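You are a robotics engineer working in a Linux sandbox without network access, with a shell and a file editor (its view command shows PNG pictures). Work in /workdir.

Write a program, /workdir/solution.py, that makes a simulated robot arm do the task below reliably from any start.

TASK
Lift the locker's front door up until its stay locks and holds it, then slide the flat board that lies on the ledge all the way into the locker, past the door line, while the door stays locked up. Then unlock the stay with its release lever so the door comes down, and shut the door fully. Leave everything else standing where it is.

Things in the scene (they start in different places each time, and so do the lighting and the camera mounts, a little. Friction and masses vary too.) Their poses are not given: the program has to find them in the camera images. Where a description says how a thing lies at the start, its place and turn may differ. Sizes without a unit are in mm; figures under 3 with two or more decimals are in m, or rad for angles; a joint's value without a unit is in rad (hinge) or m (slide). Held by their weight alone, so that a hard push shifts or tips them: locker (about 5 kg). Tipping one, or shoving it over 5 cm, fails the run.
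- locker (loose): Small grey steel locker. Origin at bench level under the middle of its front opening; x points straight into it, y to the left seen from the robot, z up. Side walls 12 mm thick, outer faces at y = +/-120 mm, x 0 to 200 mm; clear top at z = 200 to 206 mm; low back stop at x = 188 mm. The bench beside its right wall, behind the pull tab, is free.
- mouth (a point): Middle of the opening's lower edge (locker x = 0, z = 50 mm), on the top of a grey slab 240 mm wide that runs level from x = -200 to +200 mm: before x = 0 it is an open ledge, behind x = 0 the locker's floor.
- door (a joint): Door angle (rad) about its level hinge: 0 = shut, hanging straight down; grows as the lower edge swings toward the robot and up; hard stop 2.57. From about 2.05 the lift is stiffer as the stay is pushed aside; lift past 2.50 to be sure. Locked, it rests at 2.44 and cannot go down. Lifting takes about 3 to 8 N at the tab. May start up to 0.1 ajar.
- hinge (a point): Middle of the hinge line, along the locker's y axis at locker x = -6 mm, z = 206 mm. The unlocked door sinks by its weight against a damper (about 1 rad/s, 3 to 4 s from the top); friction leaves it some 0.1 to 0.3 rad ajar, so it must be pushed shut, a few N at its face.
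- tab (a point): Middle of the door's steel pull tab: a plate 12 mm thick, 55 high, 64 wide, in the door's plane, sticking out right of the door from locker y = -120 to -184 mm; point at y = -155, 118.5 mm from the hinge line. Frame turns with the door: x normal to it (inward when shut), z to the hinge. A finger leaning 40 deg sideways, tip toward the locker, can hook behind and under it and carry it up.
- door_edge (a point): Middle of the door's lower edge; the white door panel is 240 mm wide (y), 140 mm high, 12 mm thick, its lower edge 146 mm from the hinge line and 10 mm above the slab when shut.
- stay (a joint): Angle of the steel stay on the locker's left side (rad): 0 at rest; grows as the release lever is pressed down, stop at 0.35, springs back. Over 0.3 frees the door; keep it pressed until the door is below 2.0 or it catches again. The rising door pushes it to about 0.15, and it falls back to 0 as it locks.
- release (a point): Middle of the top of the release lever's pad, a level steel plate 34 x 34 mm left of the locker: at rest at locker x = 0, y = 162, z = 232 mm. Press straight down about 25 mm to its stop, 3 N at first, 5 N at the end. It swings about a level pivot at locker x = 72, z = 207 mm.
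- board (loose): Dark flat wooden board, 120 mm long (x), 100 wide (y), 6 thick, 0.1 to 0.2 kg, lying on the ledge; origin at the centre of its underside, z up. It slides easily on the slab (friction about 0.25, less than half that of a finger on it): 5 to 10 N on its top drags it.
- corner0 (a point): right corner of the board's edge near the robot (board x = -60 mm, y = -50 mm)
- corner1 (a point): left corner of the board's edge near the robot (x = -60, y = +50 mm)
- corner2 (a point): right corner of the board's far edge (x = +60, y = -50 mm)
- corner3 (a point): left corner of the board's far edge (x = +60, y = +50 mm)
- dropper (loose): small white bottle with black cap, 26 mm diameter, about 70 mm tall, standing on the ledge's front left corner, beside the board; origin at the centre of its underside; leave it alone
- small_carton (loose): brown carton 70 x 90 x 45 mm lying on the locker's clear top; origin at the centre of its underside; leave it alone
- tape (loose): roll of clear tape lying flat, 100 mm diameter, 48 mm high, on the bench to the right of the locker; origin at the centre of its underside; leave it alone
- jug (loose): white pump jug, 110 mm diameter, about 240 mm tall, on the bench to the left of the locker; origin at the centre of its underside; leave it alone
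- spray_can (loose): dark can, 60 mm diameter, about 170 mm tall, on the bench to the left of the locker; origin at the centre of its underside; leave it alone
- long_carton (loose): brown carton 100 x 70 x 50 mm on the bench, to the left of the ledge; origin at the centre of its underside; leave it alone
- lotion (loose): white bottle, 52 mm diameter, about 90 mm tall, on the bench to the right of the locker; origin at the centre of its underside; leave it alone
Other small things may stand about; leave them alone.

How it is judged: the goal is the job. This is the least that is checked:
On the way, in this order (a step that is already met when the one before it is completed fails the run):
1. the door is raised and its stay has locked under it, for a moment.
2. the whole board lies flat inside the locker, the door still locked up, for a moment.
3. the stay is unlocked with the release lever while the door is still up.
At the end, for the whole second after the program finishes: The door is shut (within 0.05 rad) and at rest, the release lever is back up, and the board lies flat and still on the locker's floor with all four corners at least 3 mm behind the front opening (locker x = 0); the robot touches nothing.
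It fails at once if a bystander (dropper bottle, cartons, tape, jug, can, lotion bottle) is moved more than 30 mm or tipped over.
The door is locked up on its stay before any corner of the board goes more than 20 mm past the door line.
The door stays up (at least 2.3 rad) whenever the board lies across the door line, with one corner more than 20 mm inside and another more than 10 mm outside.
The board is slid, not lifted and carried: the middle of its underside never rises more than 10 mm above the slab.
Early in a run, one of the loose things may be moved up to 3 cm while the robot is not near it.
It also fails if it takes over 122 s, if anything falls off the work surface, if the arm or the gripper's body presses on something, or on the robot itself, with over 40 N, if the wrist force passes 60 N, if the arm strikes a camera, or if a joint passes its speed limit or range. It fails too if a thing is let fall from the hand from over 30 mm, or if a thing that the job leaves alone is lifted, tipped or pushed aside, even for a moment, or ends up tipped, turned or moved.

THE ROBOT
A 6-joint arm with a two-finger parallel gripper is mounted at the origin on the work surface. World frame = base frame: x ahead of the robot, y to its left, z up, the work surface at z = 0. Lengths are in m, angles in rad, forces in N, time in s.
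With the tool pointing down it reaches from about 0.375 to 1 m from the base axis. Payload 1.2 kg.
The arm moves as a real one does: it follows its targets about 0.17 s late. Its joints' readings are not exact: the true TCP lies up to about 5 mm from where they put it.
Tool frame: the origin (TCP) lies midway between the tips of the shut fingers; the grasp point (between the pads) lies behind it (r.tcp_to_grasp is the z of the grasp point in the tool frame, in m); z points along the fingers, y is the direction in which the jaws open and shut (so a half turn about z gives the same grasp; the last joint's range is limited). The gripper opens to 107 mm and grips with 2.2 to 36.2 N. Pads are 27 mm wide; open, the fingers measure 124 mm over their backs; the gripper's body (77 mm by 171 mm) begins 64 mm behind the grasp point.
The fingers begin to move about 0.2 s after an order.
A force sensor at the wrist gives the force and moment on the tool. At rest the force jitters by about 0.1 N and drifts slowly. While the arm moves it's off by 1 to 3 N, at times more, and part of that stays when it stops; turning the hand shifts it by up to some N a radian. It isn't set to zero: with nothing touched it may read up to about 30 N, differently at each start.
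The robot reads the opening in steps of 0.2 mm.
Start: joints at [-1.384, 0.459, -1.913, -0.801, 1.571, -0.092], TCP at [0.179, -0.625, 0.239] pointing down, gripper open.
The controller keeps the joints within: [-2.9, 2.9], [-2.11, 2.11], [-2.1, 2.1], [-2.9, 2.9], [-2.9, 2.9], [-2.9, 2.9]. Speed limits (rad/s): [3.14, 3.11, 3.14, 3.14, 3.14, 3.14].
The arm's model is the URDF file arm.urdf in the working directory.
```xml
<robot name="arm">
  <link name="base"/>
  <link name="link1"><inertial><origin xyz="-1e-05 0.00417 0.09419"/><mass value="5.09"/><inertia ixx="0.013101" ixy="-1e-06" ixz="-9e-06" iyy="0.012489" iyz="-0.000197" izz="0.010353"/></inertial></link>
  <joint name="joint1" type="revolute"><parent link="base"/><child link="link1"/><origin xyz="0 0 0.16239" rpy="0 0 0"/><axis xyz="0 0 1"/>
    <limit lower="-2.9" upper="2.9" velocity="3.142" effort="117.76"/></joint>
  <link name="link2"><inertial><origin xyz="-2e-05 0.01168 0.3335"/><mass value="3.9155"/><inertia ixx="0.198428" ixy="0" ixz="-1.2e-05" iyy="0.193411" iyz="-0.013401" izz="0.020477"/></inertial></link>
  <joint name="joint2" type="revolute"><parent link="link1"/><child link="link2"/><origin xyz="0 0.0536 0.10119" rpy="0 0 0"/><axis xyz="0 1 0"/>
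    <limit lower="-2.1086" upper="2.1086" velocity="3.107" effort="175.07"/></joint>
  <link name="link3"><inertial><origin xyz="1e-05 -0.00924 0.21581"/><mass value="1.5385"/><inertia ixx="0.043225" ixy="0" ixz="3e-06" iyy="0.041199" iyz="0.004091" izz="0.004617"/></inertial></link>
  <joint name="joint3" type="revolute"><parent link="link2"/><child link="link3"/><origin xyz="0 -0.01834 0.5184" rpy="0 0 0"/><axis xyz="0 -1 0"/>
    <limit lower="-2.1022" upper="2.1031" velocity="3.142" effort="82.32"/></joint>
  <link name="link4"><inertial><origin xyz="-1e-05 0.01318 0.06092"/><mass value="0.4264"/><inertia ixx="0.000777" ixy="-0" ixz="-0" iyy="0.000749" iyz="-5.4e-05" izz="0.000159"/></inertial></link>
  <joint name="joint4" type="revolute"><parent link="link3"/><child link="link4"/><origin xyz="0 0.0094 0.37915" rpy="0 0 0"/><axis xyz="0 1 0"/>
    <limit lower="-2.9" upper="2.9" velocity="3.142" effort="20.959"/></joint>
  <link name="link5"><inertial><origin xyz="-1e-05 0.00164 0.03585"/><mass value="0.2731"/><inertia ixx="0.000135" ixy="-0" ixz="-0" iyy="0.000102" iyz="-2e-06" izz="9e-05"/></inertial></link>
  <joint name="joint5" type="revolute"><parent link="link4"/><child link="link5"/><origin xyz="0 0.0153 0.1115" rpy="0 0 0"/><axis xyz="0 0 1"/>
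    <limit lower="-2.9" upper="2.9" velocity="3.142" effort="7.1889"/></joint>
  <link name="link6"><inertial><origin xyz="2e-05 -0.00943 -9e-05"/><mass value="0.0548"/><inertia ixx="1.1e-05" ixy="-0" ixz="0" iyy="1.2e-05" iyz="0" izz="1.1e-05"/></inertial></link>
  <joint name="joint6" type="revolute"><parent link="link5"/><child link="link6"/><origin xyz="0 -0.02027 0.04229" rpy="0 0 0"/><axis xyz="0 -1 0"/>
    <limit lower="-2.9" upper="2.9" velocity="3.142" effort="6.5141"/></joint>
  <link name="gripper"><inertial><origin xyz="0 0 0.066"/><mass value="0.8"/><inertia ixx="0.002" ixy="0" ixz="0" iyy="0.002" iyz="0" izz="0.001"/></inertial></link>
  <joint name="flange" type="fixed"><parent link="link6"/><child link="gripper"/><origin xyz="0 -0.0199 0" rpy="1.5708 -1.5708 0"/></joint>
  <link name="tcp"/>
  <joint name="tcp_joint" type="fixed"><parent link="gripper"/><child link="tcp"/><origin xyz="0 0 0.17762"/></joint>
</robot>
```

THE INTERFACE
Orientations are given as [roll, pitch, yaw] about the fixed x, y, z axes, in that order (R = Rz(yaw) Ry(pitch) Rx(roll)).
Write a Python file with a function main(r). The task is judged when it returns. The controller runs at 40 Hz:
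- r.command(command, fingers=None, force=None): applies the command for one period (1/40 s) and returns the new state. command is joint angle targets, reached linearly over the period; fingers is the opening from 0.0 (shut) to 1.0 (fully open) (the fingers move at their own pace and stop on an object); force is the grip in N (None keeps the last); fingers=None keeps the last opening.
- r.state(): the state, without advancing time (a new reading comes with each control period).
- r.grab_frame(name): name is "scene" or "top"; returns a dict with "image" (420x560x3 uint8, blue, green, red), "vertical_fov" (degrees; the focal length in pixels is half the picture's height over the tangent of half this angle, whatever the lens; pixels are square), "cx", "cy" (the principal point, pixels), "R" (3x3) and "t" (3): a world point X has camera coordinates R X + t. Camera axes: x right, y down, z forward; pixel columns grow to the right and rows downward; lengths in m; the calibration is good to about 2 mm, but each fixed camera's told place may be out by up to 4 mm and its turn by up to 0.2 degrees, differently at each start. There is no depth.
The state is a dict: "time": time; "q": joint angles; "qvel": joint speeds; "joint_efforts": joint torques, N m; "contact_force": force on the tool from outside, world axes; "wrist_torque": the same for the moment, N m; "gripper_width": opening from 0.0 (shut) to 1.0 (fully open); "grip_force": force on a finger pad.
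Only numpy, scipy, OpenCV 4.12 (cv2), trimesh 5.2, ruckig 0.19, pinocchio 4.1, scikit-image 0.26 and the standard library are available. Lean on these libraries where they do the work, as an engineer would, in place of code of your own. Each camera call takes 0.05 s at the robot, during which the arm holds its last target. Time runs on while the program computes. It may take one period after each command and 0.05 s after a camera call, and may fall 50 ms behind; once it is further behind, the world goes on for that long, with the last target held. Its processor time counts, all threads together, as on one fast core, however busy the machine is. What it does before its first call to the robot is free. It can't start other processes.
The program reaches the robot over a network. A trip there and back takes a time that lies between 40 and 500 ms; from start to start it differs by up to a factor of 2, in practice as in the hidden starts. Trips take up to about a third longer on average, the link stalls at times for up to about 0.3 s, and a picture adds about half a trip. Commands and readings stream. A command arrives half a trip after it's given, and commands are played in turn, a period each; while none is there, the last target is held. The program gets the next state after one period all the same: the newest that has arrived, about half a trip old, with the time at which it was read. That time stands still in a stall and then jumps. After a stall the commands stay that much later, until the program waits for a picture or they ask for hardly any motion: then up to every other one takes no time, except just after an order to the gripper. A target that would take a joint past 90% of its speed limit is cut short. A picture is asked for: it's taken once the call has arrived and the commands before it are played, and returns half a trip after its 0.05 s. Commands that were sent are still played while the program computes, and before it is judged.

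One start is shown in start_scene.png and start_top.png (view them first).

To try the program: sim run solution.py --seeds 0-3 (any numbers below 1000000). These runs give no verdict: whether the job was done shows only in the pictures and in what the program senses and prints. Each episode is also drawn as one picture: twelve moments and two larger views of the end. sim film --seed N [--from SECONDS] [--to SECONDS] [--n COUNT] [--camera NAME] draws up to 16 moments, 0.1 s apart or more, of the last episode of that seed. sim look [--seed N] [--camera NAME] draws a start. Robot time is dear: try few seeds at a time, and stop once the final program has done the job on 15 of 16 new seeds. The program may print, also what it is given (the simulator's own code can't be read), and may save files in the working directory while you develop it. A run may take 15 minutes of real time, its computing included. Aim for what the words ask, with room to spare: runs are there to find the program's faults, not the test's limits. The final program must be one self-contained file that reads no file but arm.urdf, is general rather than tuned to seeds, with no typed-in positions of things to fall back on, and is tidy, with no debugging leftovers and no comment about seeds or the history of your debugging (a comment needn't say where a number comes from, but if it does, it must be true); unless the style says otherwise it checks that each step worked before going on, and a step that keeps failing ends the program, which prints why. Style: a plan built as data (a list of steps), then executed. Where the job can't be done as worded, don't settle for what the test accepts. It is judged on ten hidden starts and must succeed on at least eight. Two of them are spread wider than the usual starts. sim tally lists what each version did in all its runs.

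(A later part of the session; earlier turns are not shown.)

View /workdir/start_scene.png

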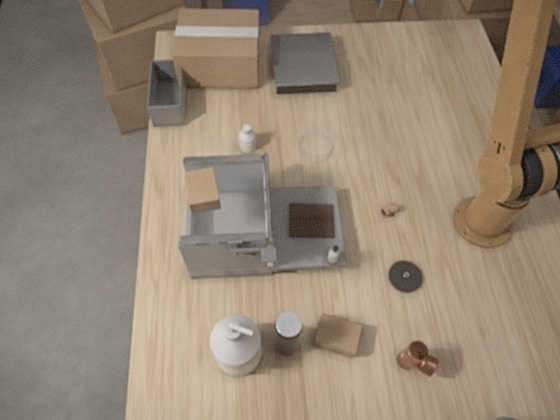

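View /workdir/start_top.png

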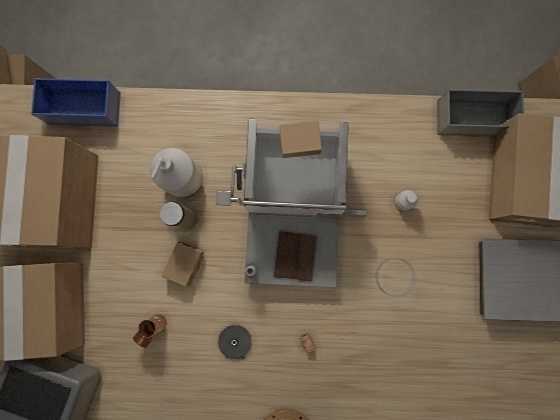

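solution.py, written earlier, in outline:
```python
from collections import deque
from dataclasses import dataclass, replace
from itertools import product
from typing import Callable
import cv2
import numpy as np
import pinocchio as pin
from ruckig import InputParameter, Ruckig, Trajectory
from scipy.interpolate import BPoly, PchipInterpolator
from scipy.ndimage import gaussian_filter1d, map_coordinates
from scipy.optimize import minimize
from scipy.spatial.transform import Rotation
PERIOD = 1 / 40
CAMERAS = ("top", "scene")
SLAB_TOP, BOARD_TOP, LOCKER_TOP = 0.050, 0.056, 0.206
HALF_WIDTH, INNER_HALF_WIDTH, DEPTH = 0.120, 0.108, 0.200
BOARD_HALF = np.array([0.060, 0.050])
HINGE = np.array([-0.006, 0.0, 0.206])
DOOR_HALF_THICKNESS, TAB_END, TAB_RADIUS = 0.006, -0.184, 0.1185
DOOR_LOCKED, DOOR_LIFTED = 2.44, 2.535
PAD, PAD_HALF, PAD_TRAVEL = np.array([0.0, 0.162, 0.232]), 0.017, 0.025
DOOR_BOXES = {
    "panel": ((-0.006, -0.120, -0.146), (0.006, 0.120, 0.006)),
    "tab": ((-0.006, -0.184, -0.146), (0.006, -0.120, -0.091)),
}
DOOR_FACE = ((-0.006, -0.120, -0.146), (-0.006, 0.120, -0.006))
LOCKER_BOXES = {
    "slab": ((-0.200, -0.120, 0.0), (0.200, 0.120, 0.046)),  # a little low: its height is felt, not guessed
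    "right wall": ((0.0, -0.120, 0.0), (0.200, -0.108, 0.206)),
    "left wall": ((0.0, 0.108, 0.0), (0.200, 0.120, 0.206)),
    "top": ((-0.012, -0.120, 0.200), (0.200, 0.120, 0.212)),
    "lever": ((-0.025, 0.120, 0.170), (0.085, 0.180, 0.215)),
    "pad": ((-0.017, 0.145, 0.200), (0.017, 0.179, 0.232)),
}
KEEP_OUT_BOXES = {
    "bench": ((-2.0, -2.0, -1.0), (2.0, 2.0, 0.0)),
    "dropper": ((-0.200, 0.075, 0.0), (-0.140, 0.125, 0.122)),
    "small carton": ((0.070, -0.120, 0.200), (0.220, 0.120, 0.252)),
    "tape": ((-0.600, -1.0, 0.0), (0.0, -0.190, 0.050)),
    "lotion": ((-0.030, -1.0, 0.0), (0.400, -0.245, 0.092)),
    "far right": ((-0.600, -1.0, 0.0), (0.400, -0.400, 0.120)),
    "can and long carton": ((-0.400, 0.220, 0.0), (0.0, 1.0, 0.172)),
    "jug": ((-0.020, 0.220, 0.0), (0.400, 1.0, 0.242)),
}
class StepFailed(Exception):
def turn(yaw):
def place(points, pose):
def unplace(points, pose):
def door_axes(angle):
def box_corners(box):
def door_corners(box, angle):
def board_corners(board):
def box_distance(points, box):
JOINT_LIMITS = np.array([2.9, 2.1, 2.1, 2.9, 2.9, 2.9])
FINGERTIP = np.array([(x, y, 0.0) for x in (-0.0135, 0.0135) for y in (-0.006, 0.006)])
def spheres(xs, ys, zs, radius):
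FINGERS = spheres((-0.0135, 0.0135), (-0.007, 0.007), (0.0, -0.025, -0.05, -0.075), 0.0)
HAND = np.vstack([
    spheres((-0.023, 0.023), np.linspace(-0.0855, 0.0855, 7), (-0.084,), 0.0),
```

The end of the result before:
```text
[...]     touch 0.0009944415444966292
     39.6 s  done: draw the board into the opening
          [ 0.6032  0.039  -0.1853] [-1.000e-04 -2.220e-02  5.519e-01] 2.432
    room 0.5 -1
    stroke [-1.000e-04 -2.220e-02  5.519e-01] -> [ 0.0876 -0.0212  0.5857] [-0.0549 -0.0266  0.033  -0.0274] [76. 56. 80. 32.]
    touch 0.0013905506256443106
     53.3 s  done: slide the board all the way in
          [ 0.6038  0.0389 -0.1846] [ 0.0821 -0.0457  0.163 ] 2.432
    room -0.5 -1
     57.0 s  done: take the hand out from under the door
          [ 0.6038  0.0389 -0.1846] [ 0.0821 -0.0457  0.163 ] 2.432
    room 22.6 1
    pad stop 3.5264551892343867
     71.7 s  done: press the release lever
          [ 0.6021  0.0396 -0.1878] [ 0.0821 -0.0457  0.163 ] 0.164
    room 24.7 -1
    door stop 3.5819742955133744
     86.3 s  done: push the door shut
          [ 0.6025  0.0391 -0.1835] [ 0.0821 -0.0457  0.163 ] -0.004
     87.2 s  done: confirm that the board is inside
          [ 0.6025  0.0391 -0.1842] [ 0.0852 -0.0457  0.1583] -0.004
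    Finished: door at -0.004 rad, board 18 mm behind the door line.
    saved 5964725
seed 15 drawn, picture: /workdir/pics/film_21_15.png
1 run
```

```bash
cd /workdir; cat > dev/fit.py <<'E'
import sys,os,pickle,glob; sys.path.insert(0,'/workdir'); os.chdir('/workdir')
import solution as S, numpy as np
from scipy.optimize import least_squares
np.set_printoptions(linewidth=200,suppress=True,precision=3)
K=S.KINEMATICS; data=[]
for fn in sorted(glob.glob('data/r*.pkl'),key=os.path.getmtime):
    D=pickle.load(open(fn,'rb')); fr=D['fr'][::2]; log=D['log']; t=np.array([s['time'] for q,s in log])
    for i in range(1,len(fr)-1):
        L=fr[i+1]['locker']
        k=np.where((t>fr[i-1]['t'])&(t<fr[i]['t']))[0]
        if len(k)<100: continue
        P=K.poses(np.array([log[j][1]['q'] for j in k]))[:,0]; tip=S.unplace(P[:,:3,3]+.0135*P[:,:3,0],L); u=P[:,:3,2]@S.turn(L[2])
        F=np.array([log[j][1]['contact_force'] for j in k]); Fz=F[:,2]-np.median(F[:20,2])
        on=np.where((tip[:,2]<.064)&(abs(tip[:,1])<.11)&(Fz>3.5))[0]
        if len(on)<20: continue
        on=slice(on[0],on[-1])
        def board(j):
            class A: kinematics=K; target=fr[j]['q']
            class R:
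                def grab_frame(n): return D['fr'][2*j+(n=='scene')]['frame']
            sc=S.Scene(R,A); sc.registration=D['reg']; sc.locker=L; sc.door=2.44; sc.look(); sc.find_board([fr[j]['board'],fr[j+1]['board']],(.03,.03,.5)); return sc.board
        data.append((board(i-1),board(i),tip[on,:2],np.arctan2(u[on,1],u[on,0]),Fz[on].mean(),fn[5:]))
def sim(p,d):
    b0,b1,tip,az=d[:4]; r=b0[:2]-tip[0]; phi=0
    for ds,da in zip(np.diff(tip,axis=0),np.diff(az)):
        rr=S.turn(phi)[:2,:2]@r; phi+=p[0]*(rr[1]*ds[0]-rr[0]*ds[1])+p[1]*da+p[2]*ds[0]
    return phi
for mask in ([1,0,0],[1,1,0],[1,1,1]):
    f=least_squares(lambda p:[sim(p*mask,d)-(d[1][2]-d[0][2]) for d in data],[100,.3,0]); print(f.x*mask,f.fun)
for d in data:
    g0=S.unplace(np.r_[d[2][0],0],d[0])[:2]; g1=S.unplace(np.r_[d[2][-1],0],d[1])[:2]
    print(d[5],'yaw',d[0][2].round(2),d[1][2].round(2),'r',(d[0][:2]-d[2][0])*1000,'travel',(d[2][-1]-d[2][0])*1000,'daz',(d[3][-1]-d[3][0]).round(2),'slip',(g1-g0)*1000,'F',d[4].round(1))
E
python3 dev/fit.py; python3 dev/an.py 5964725
```

View /workdir/pics/f.png

View /workdir/pics/z.png

```text
[131.58   0.     0.  ] [-0.063  0.039  0.02   0.491 -0.215  0.466]
[215.834   0.513   0.   ] [-0.124 -0.098  0.085 -0.057 -0.144  0.239]
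[213.835   0.535   0.141] [-0.09  -0.1    0.092 -0.061 -0.144  0.247]
r5892538.pkl yaw -0.15 -0.19 r [34.591 -5.516] travel [127.664  -3.889] daz 0.01 slip [ 1.548 -2.952] F 7.6
r5892538.pkl yaw -0.19 -0.06 r [47.978 11.019] travel [65.658 -6.466] daz -0.43 slip [2.973 2.97 ] F 8.2
r6102388.pkl yaw 0.32 0.46 r [ 40.142 -15.754] travel [110.73  -51.605] daz -0.4 slip [ 2.981 -9.548] F 7.6
r6102388.pkl yaw 0.46 -0.0 r [50.488 -2.726] travel [86.295 -6.32 ] daz -0.7 slip [-1.386  1.78 ] F 6.7
r5964725.pkl yaw -0.0 0.55 r [33.012 -0.113] travel [ 98.791 -55.136] daz -0.33 slip [-0.074 -3.448] F 6.7
r5964725.pkl yaw 0.55 0.16 r [54.852  4.209] travel [89.057 -0.754] daz -0.42 slip [4.003 0.844] F 7.5
```

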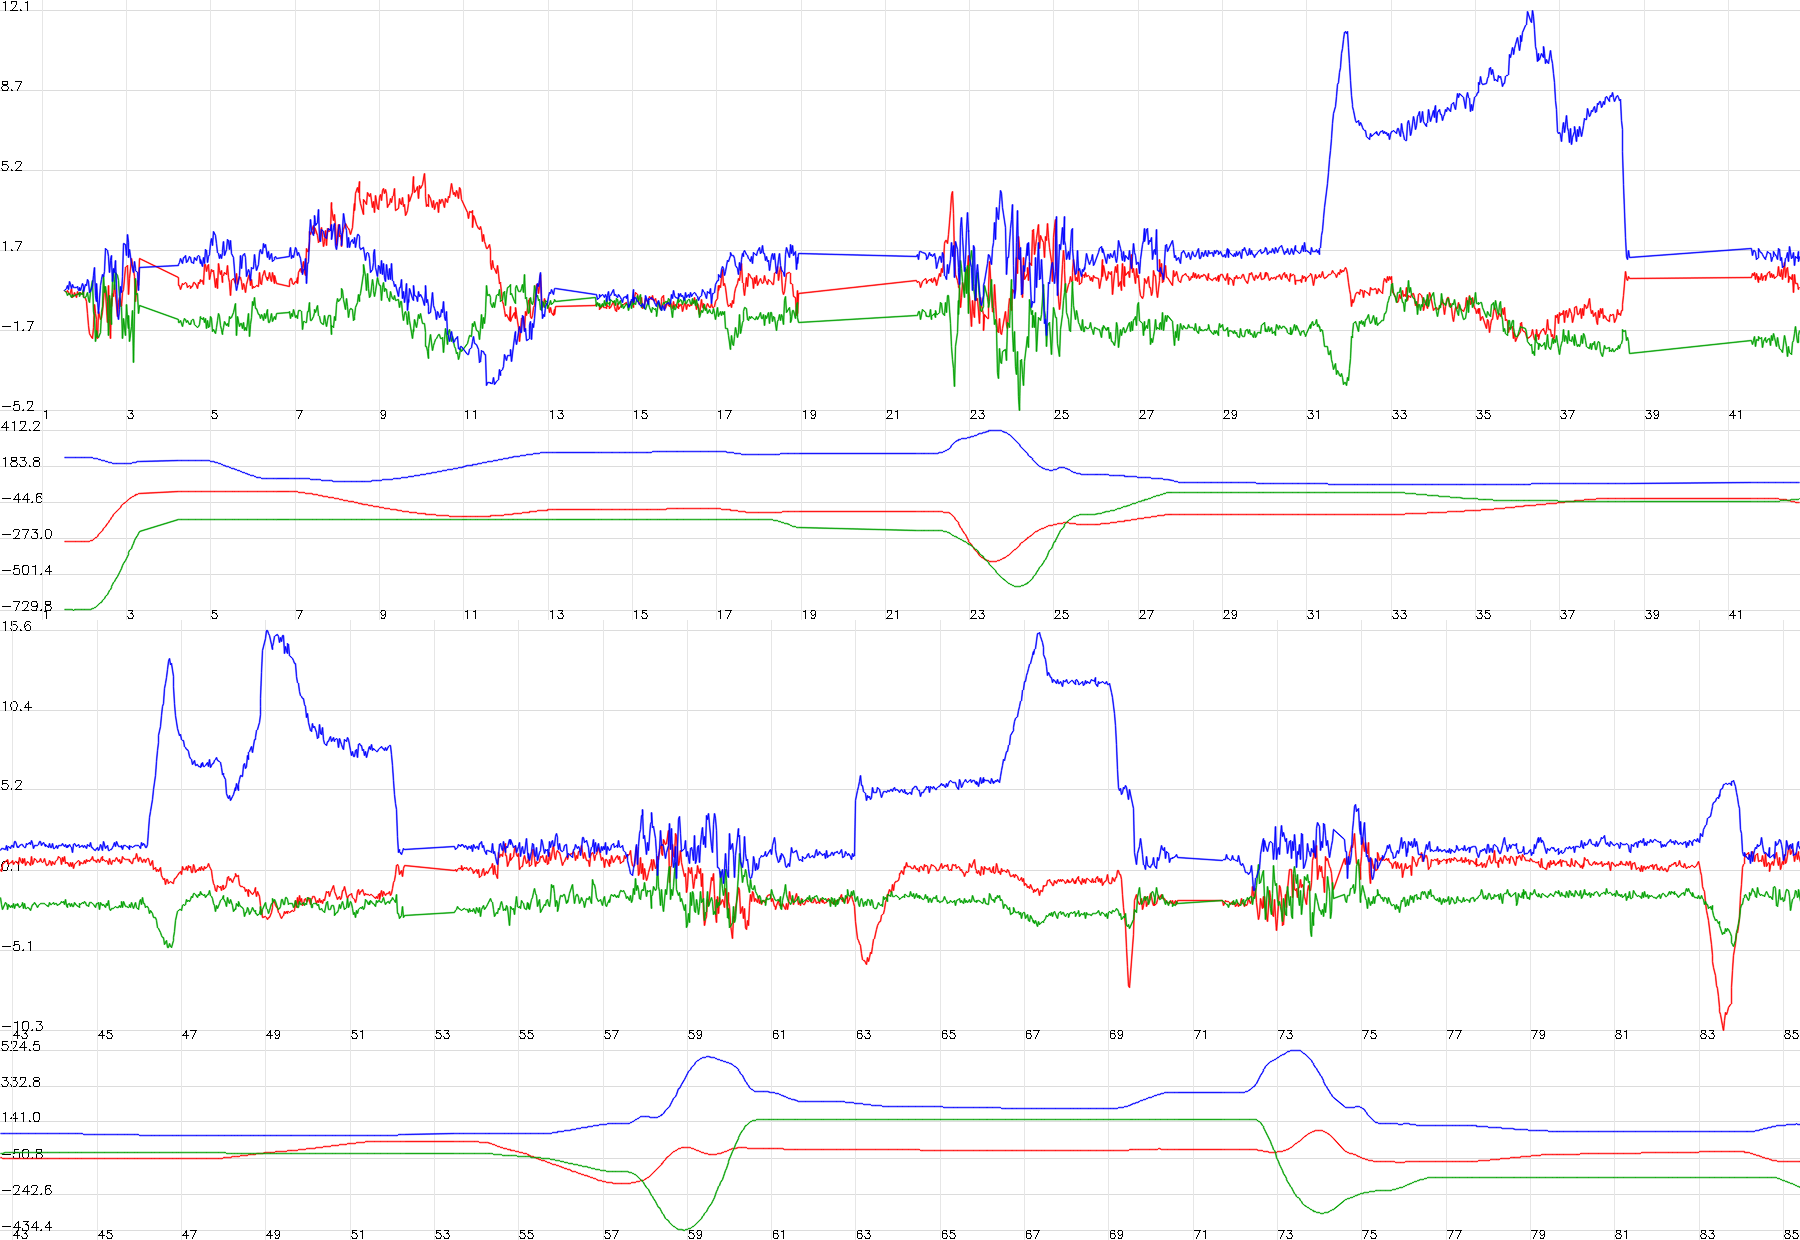

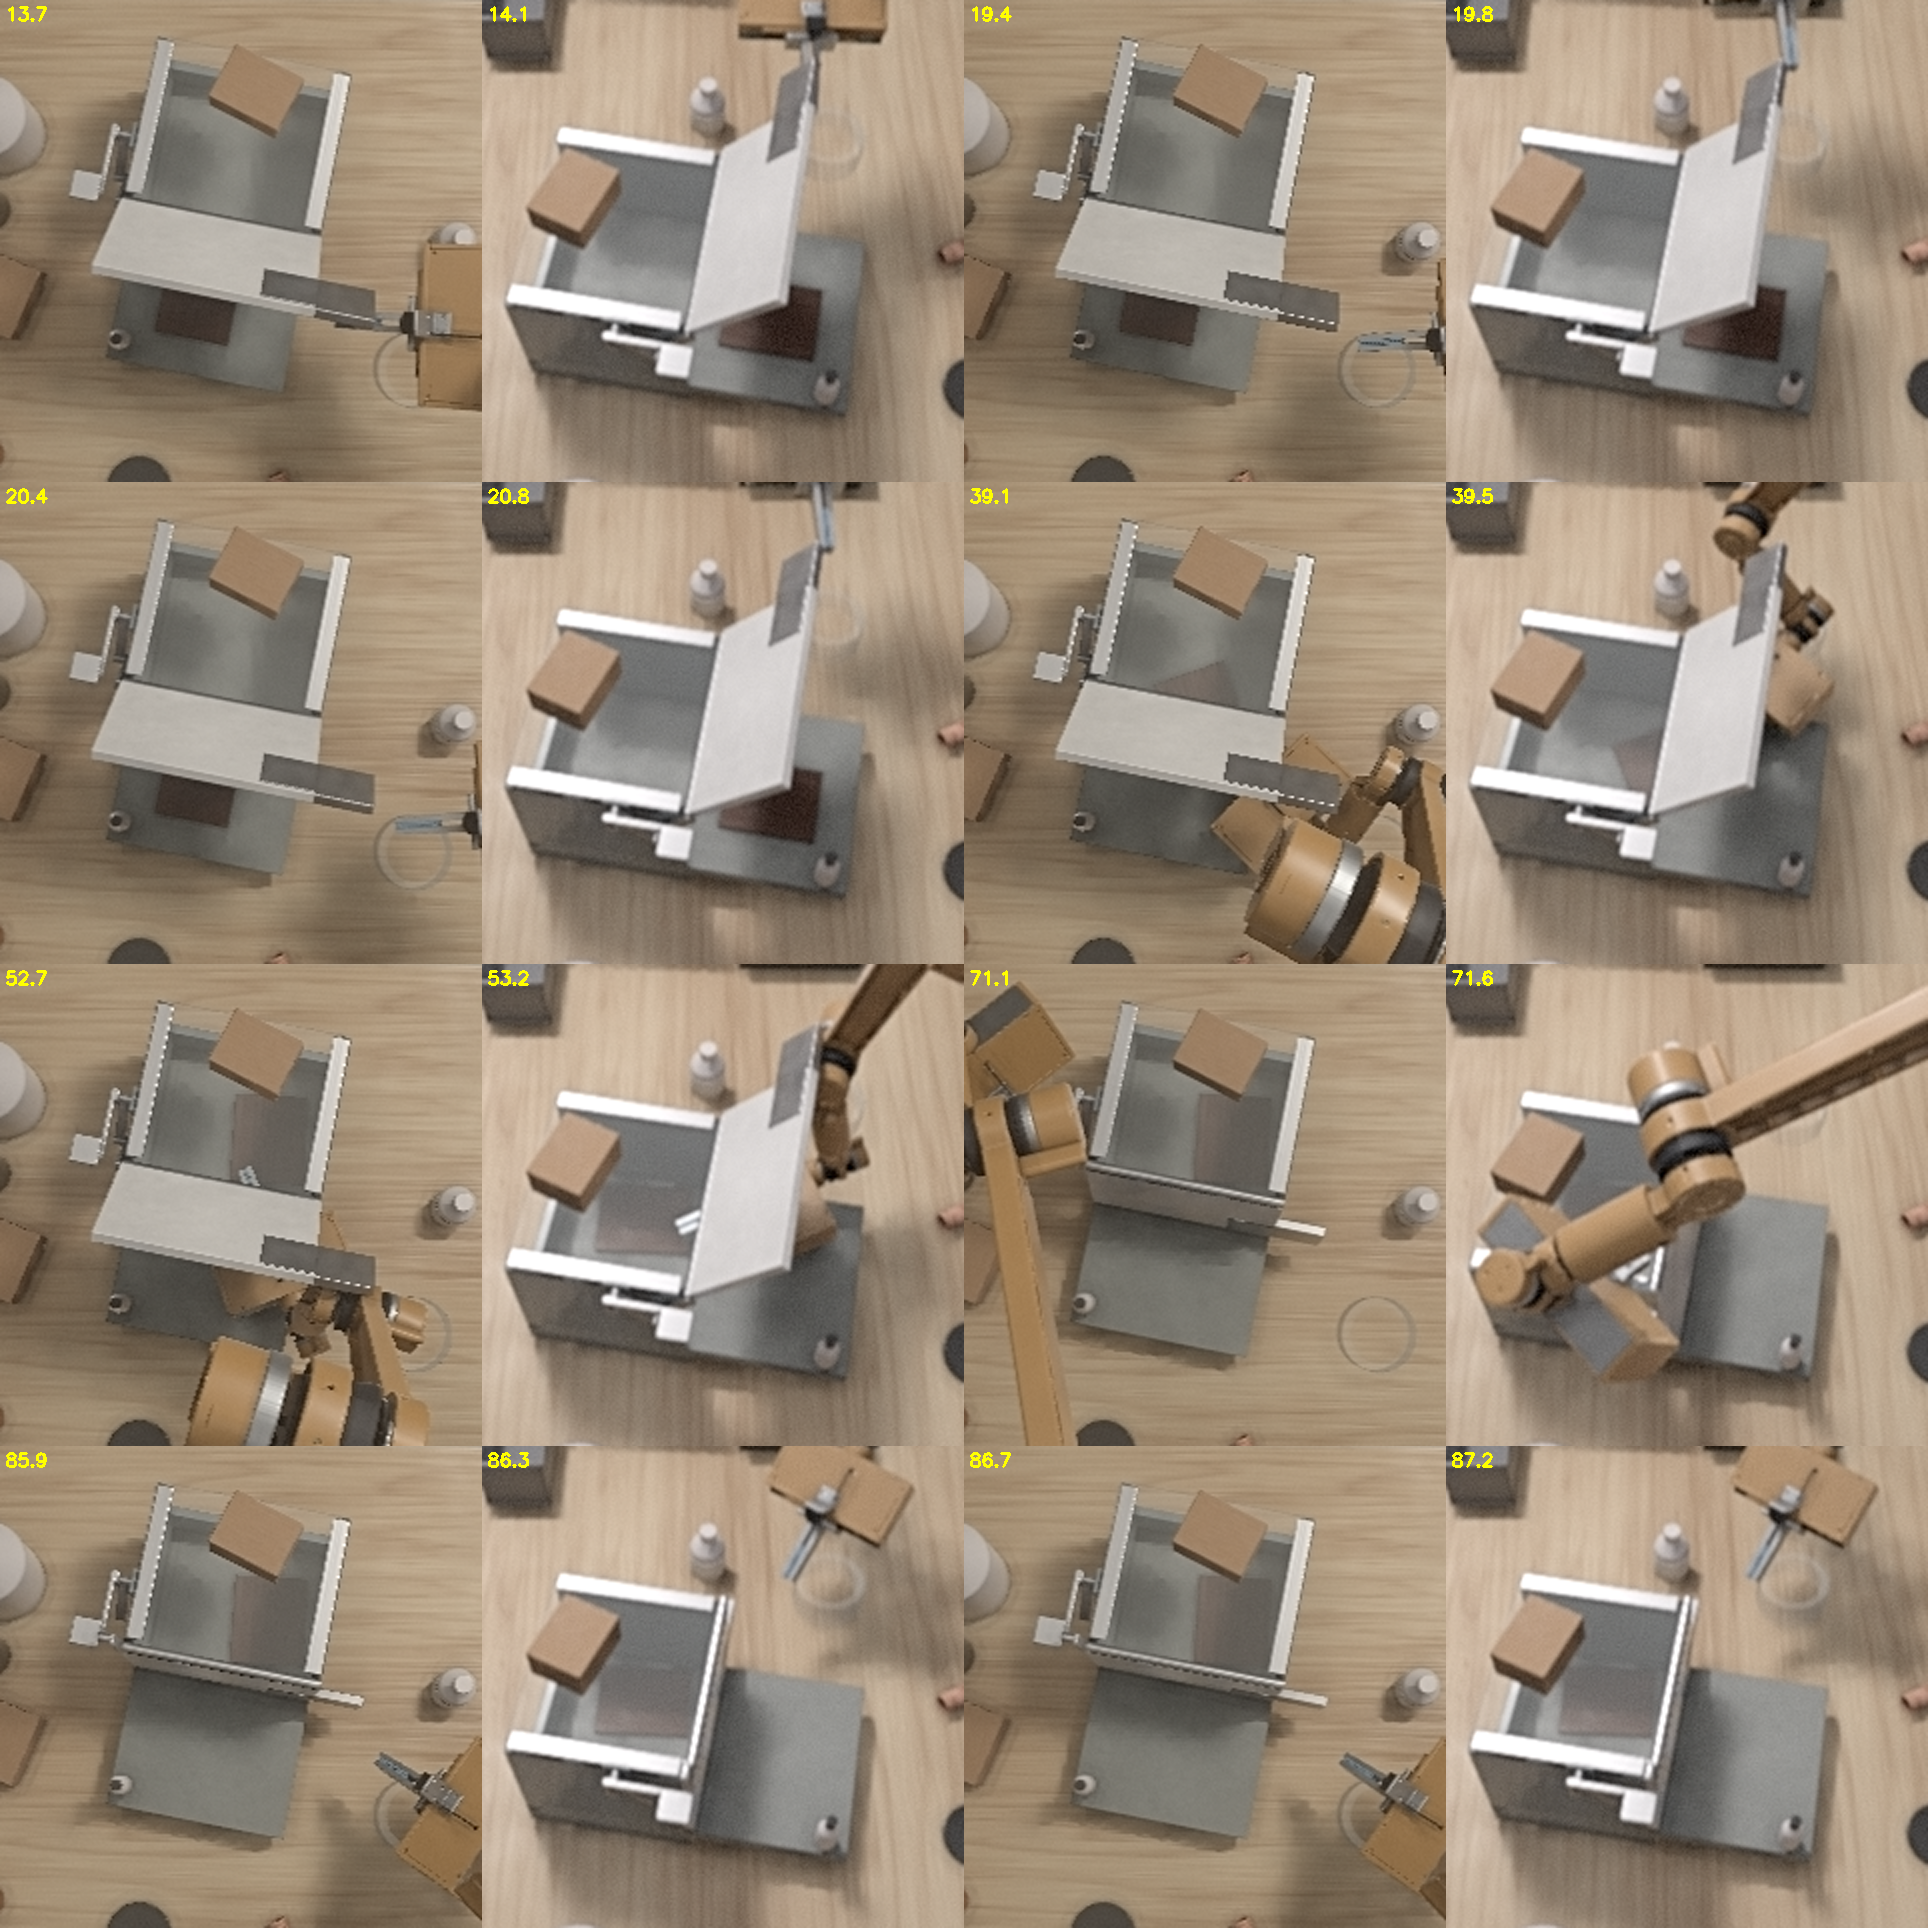

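```bash
cd /workdir; python3 dev/an2.py 6102388 5964725; cat > dev/snr.py <<'E'
import sys,os,pickle,glob; sys.path.insert(0,'/workdir'); os.chdir('/workdir')
import solution as S, numpy as np, cv2
np.set_printoptions(linewidth=200,suppress=True,precision=3)
for fn in sorted(glob.glob('data/r*.pkl'),key=os.path.getmtime):
    D=pickle.load(open(fn,'rb'))
    for f in D['fr'][-2:]:
        v=S.View(f['frame']); v.register(*D['reg'][f['name']]); lg=np.log(cv2.GaussianBlur(f['frame']['image'].astype(np.float32),(0,0),.7)+4)
        P,N=S.BOARD_OUTLINE; k=(P[:,0]<.03)&(P[:,0]>-.04); o=[]
        for w in ([-1,0,1],[0,-1,1],[-.5,-.5,1],[-.33,-.33,-.33]):
            im=lg@np.array(w); g=lambda d:v.read(im,v.pixels(S.place(S.place(P[k]+d*N[k],f['board']),f['locker'])))
            o.append(f'{np.median(g(-.004)-g(.004)):.3f}/{(g(-.02)-g(-.012)).std():.3f} full {np.median(g(-.012)-g(.012)):.3f}')
        print(fn,f['name'],o)
E
python3 dev/snr.py
```

View /workdir/pics/z.png

```text
6102388
  t=3.8 lm=0.109 door=0.016 [0.016 0.016] 124/32 board=[-96.8  22.6  19. ] [0.19  0.136] rear=-170 tilt=70 az=95
     false [np.float64(0.0015), np.float64(0.0042)]
  t=13.6 lm=0.097 door=2.480 [2.48  2.488] 306/61 board=[-96.4  22.4  19. ] [0.096 0.094] rear=-169 tilt=70 az=98
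     false [np.float64(0.0024), np.float64(0.0043)]
  t=19.2 lm=0.096 door=2.440 [2.436 2.448] 325/66 board=[-97.2  22.7  19.8] [0.088 0.09 ] rear=-171 tilt=70 az=105
data/r5892538.pkl top ['0.059/0.004 full 0.117', '0.041/0.004 full 0.077', '0.050/0.004 full 0.097', '0.025/0.019 full 0.092']
data/r5892538.pkl scene ['0.052/0.003 full 0.106', '0.036/0.002 full 0.076', '0.044/0.003 full 0.090', '-0.012/0.014 full 0.012']
data/r6102388.pkl top ['0.055/0.003 full 0.095', '0.037/0.003 full 0.063', '0.046/0.003 full 0.079', '0.136/0.011 full 0.246']
data/r6102388.pkl scene ['0.032/0.003 full 0.067', '0.023/0.002 full 0.047', '0.027/0.002 full 0.057', '0.031/0.013 full 0.102']
data/r5964725.pkl top ['0.047/0.004 full 0.088', '0.030/0.003 full 0.058', '0.039/0.003 full 0.073', '0.118/0.009 full 0.193']
data/r5964725.pkl scene ['0.032/0.004 full 0.058', '0.025/0.002 full 0.048', '0.028/0.003 full 0.053', '0.077/0.019 full 0.053']
Traceback (most recent call last):
  File "/workdir/dev/an2.py", line 16, in <module>
    sc.find_board([nxt['board']],(.03,.03,.3)); w=np.append(S.place([*sc.board[:2],0],sc.locker)[:2],sc.board[2]+sc.locker[2])
    ~~~~~~~~~~~~~^^^^^^^^^^^^^^^^^^^^^^^^^^^^^
  File "/workdir/solution.py", line 613, in find_board
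    raise StepFailed("can't see the board")
solution.StepFailed: can't see the board
```

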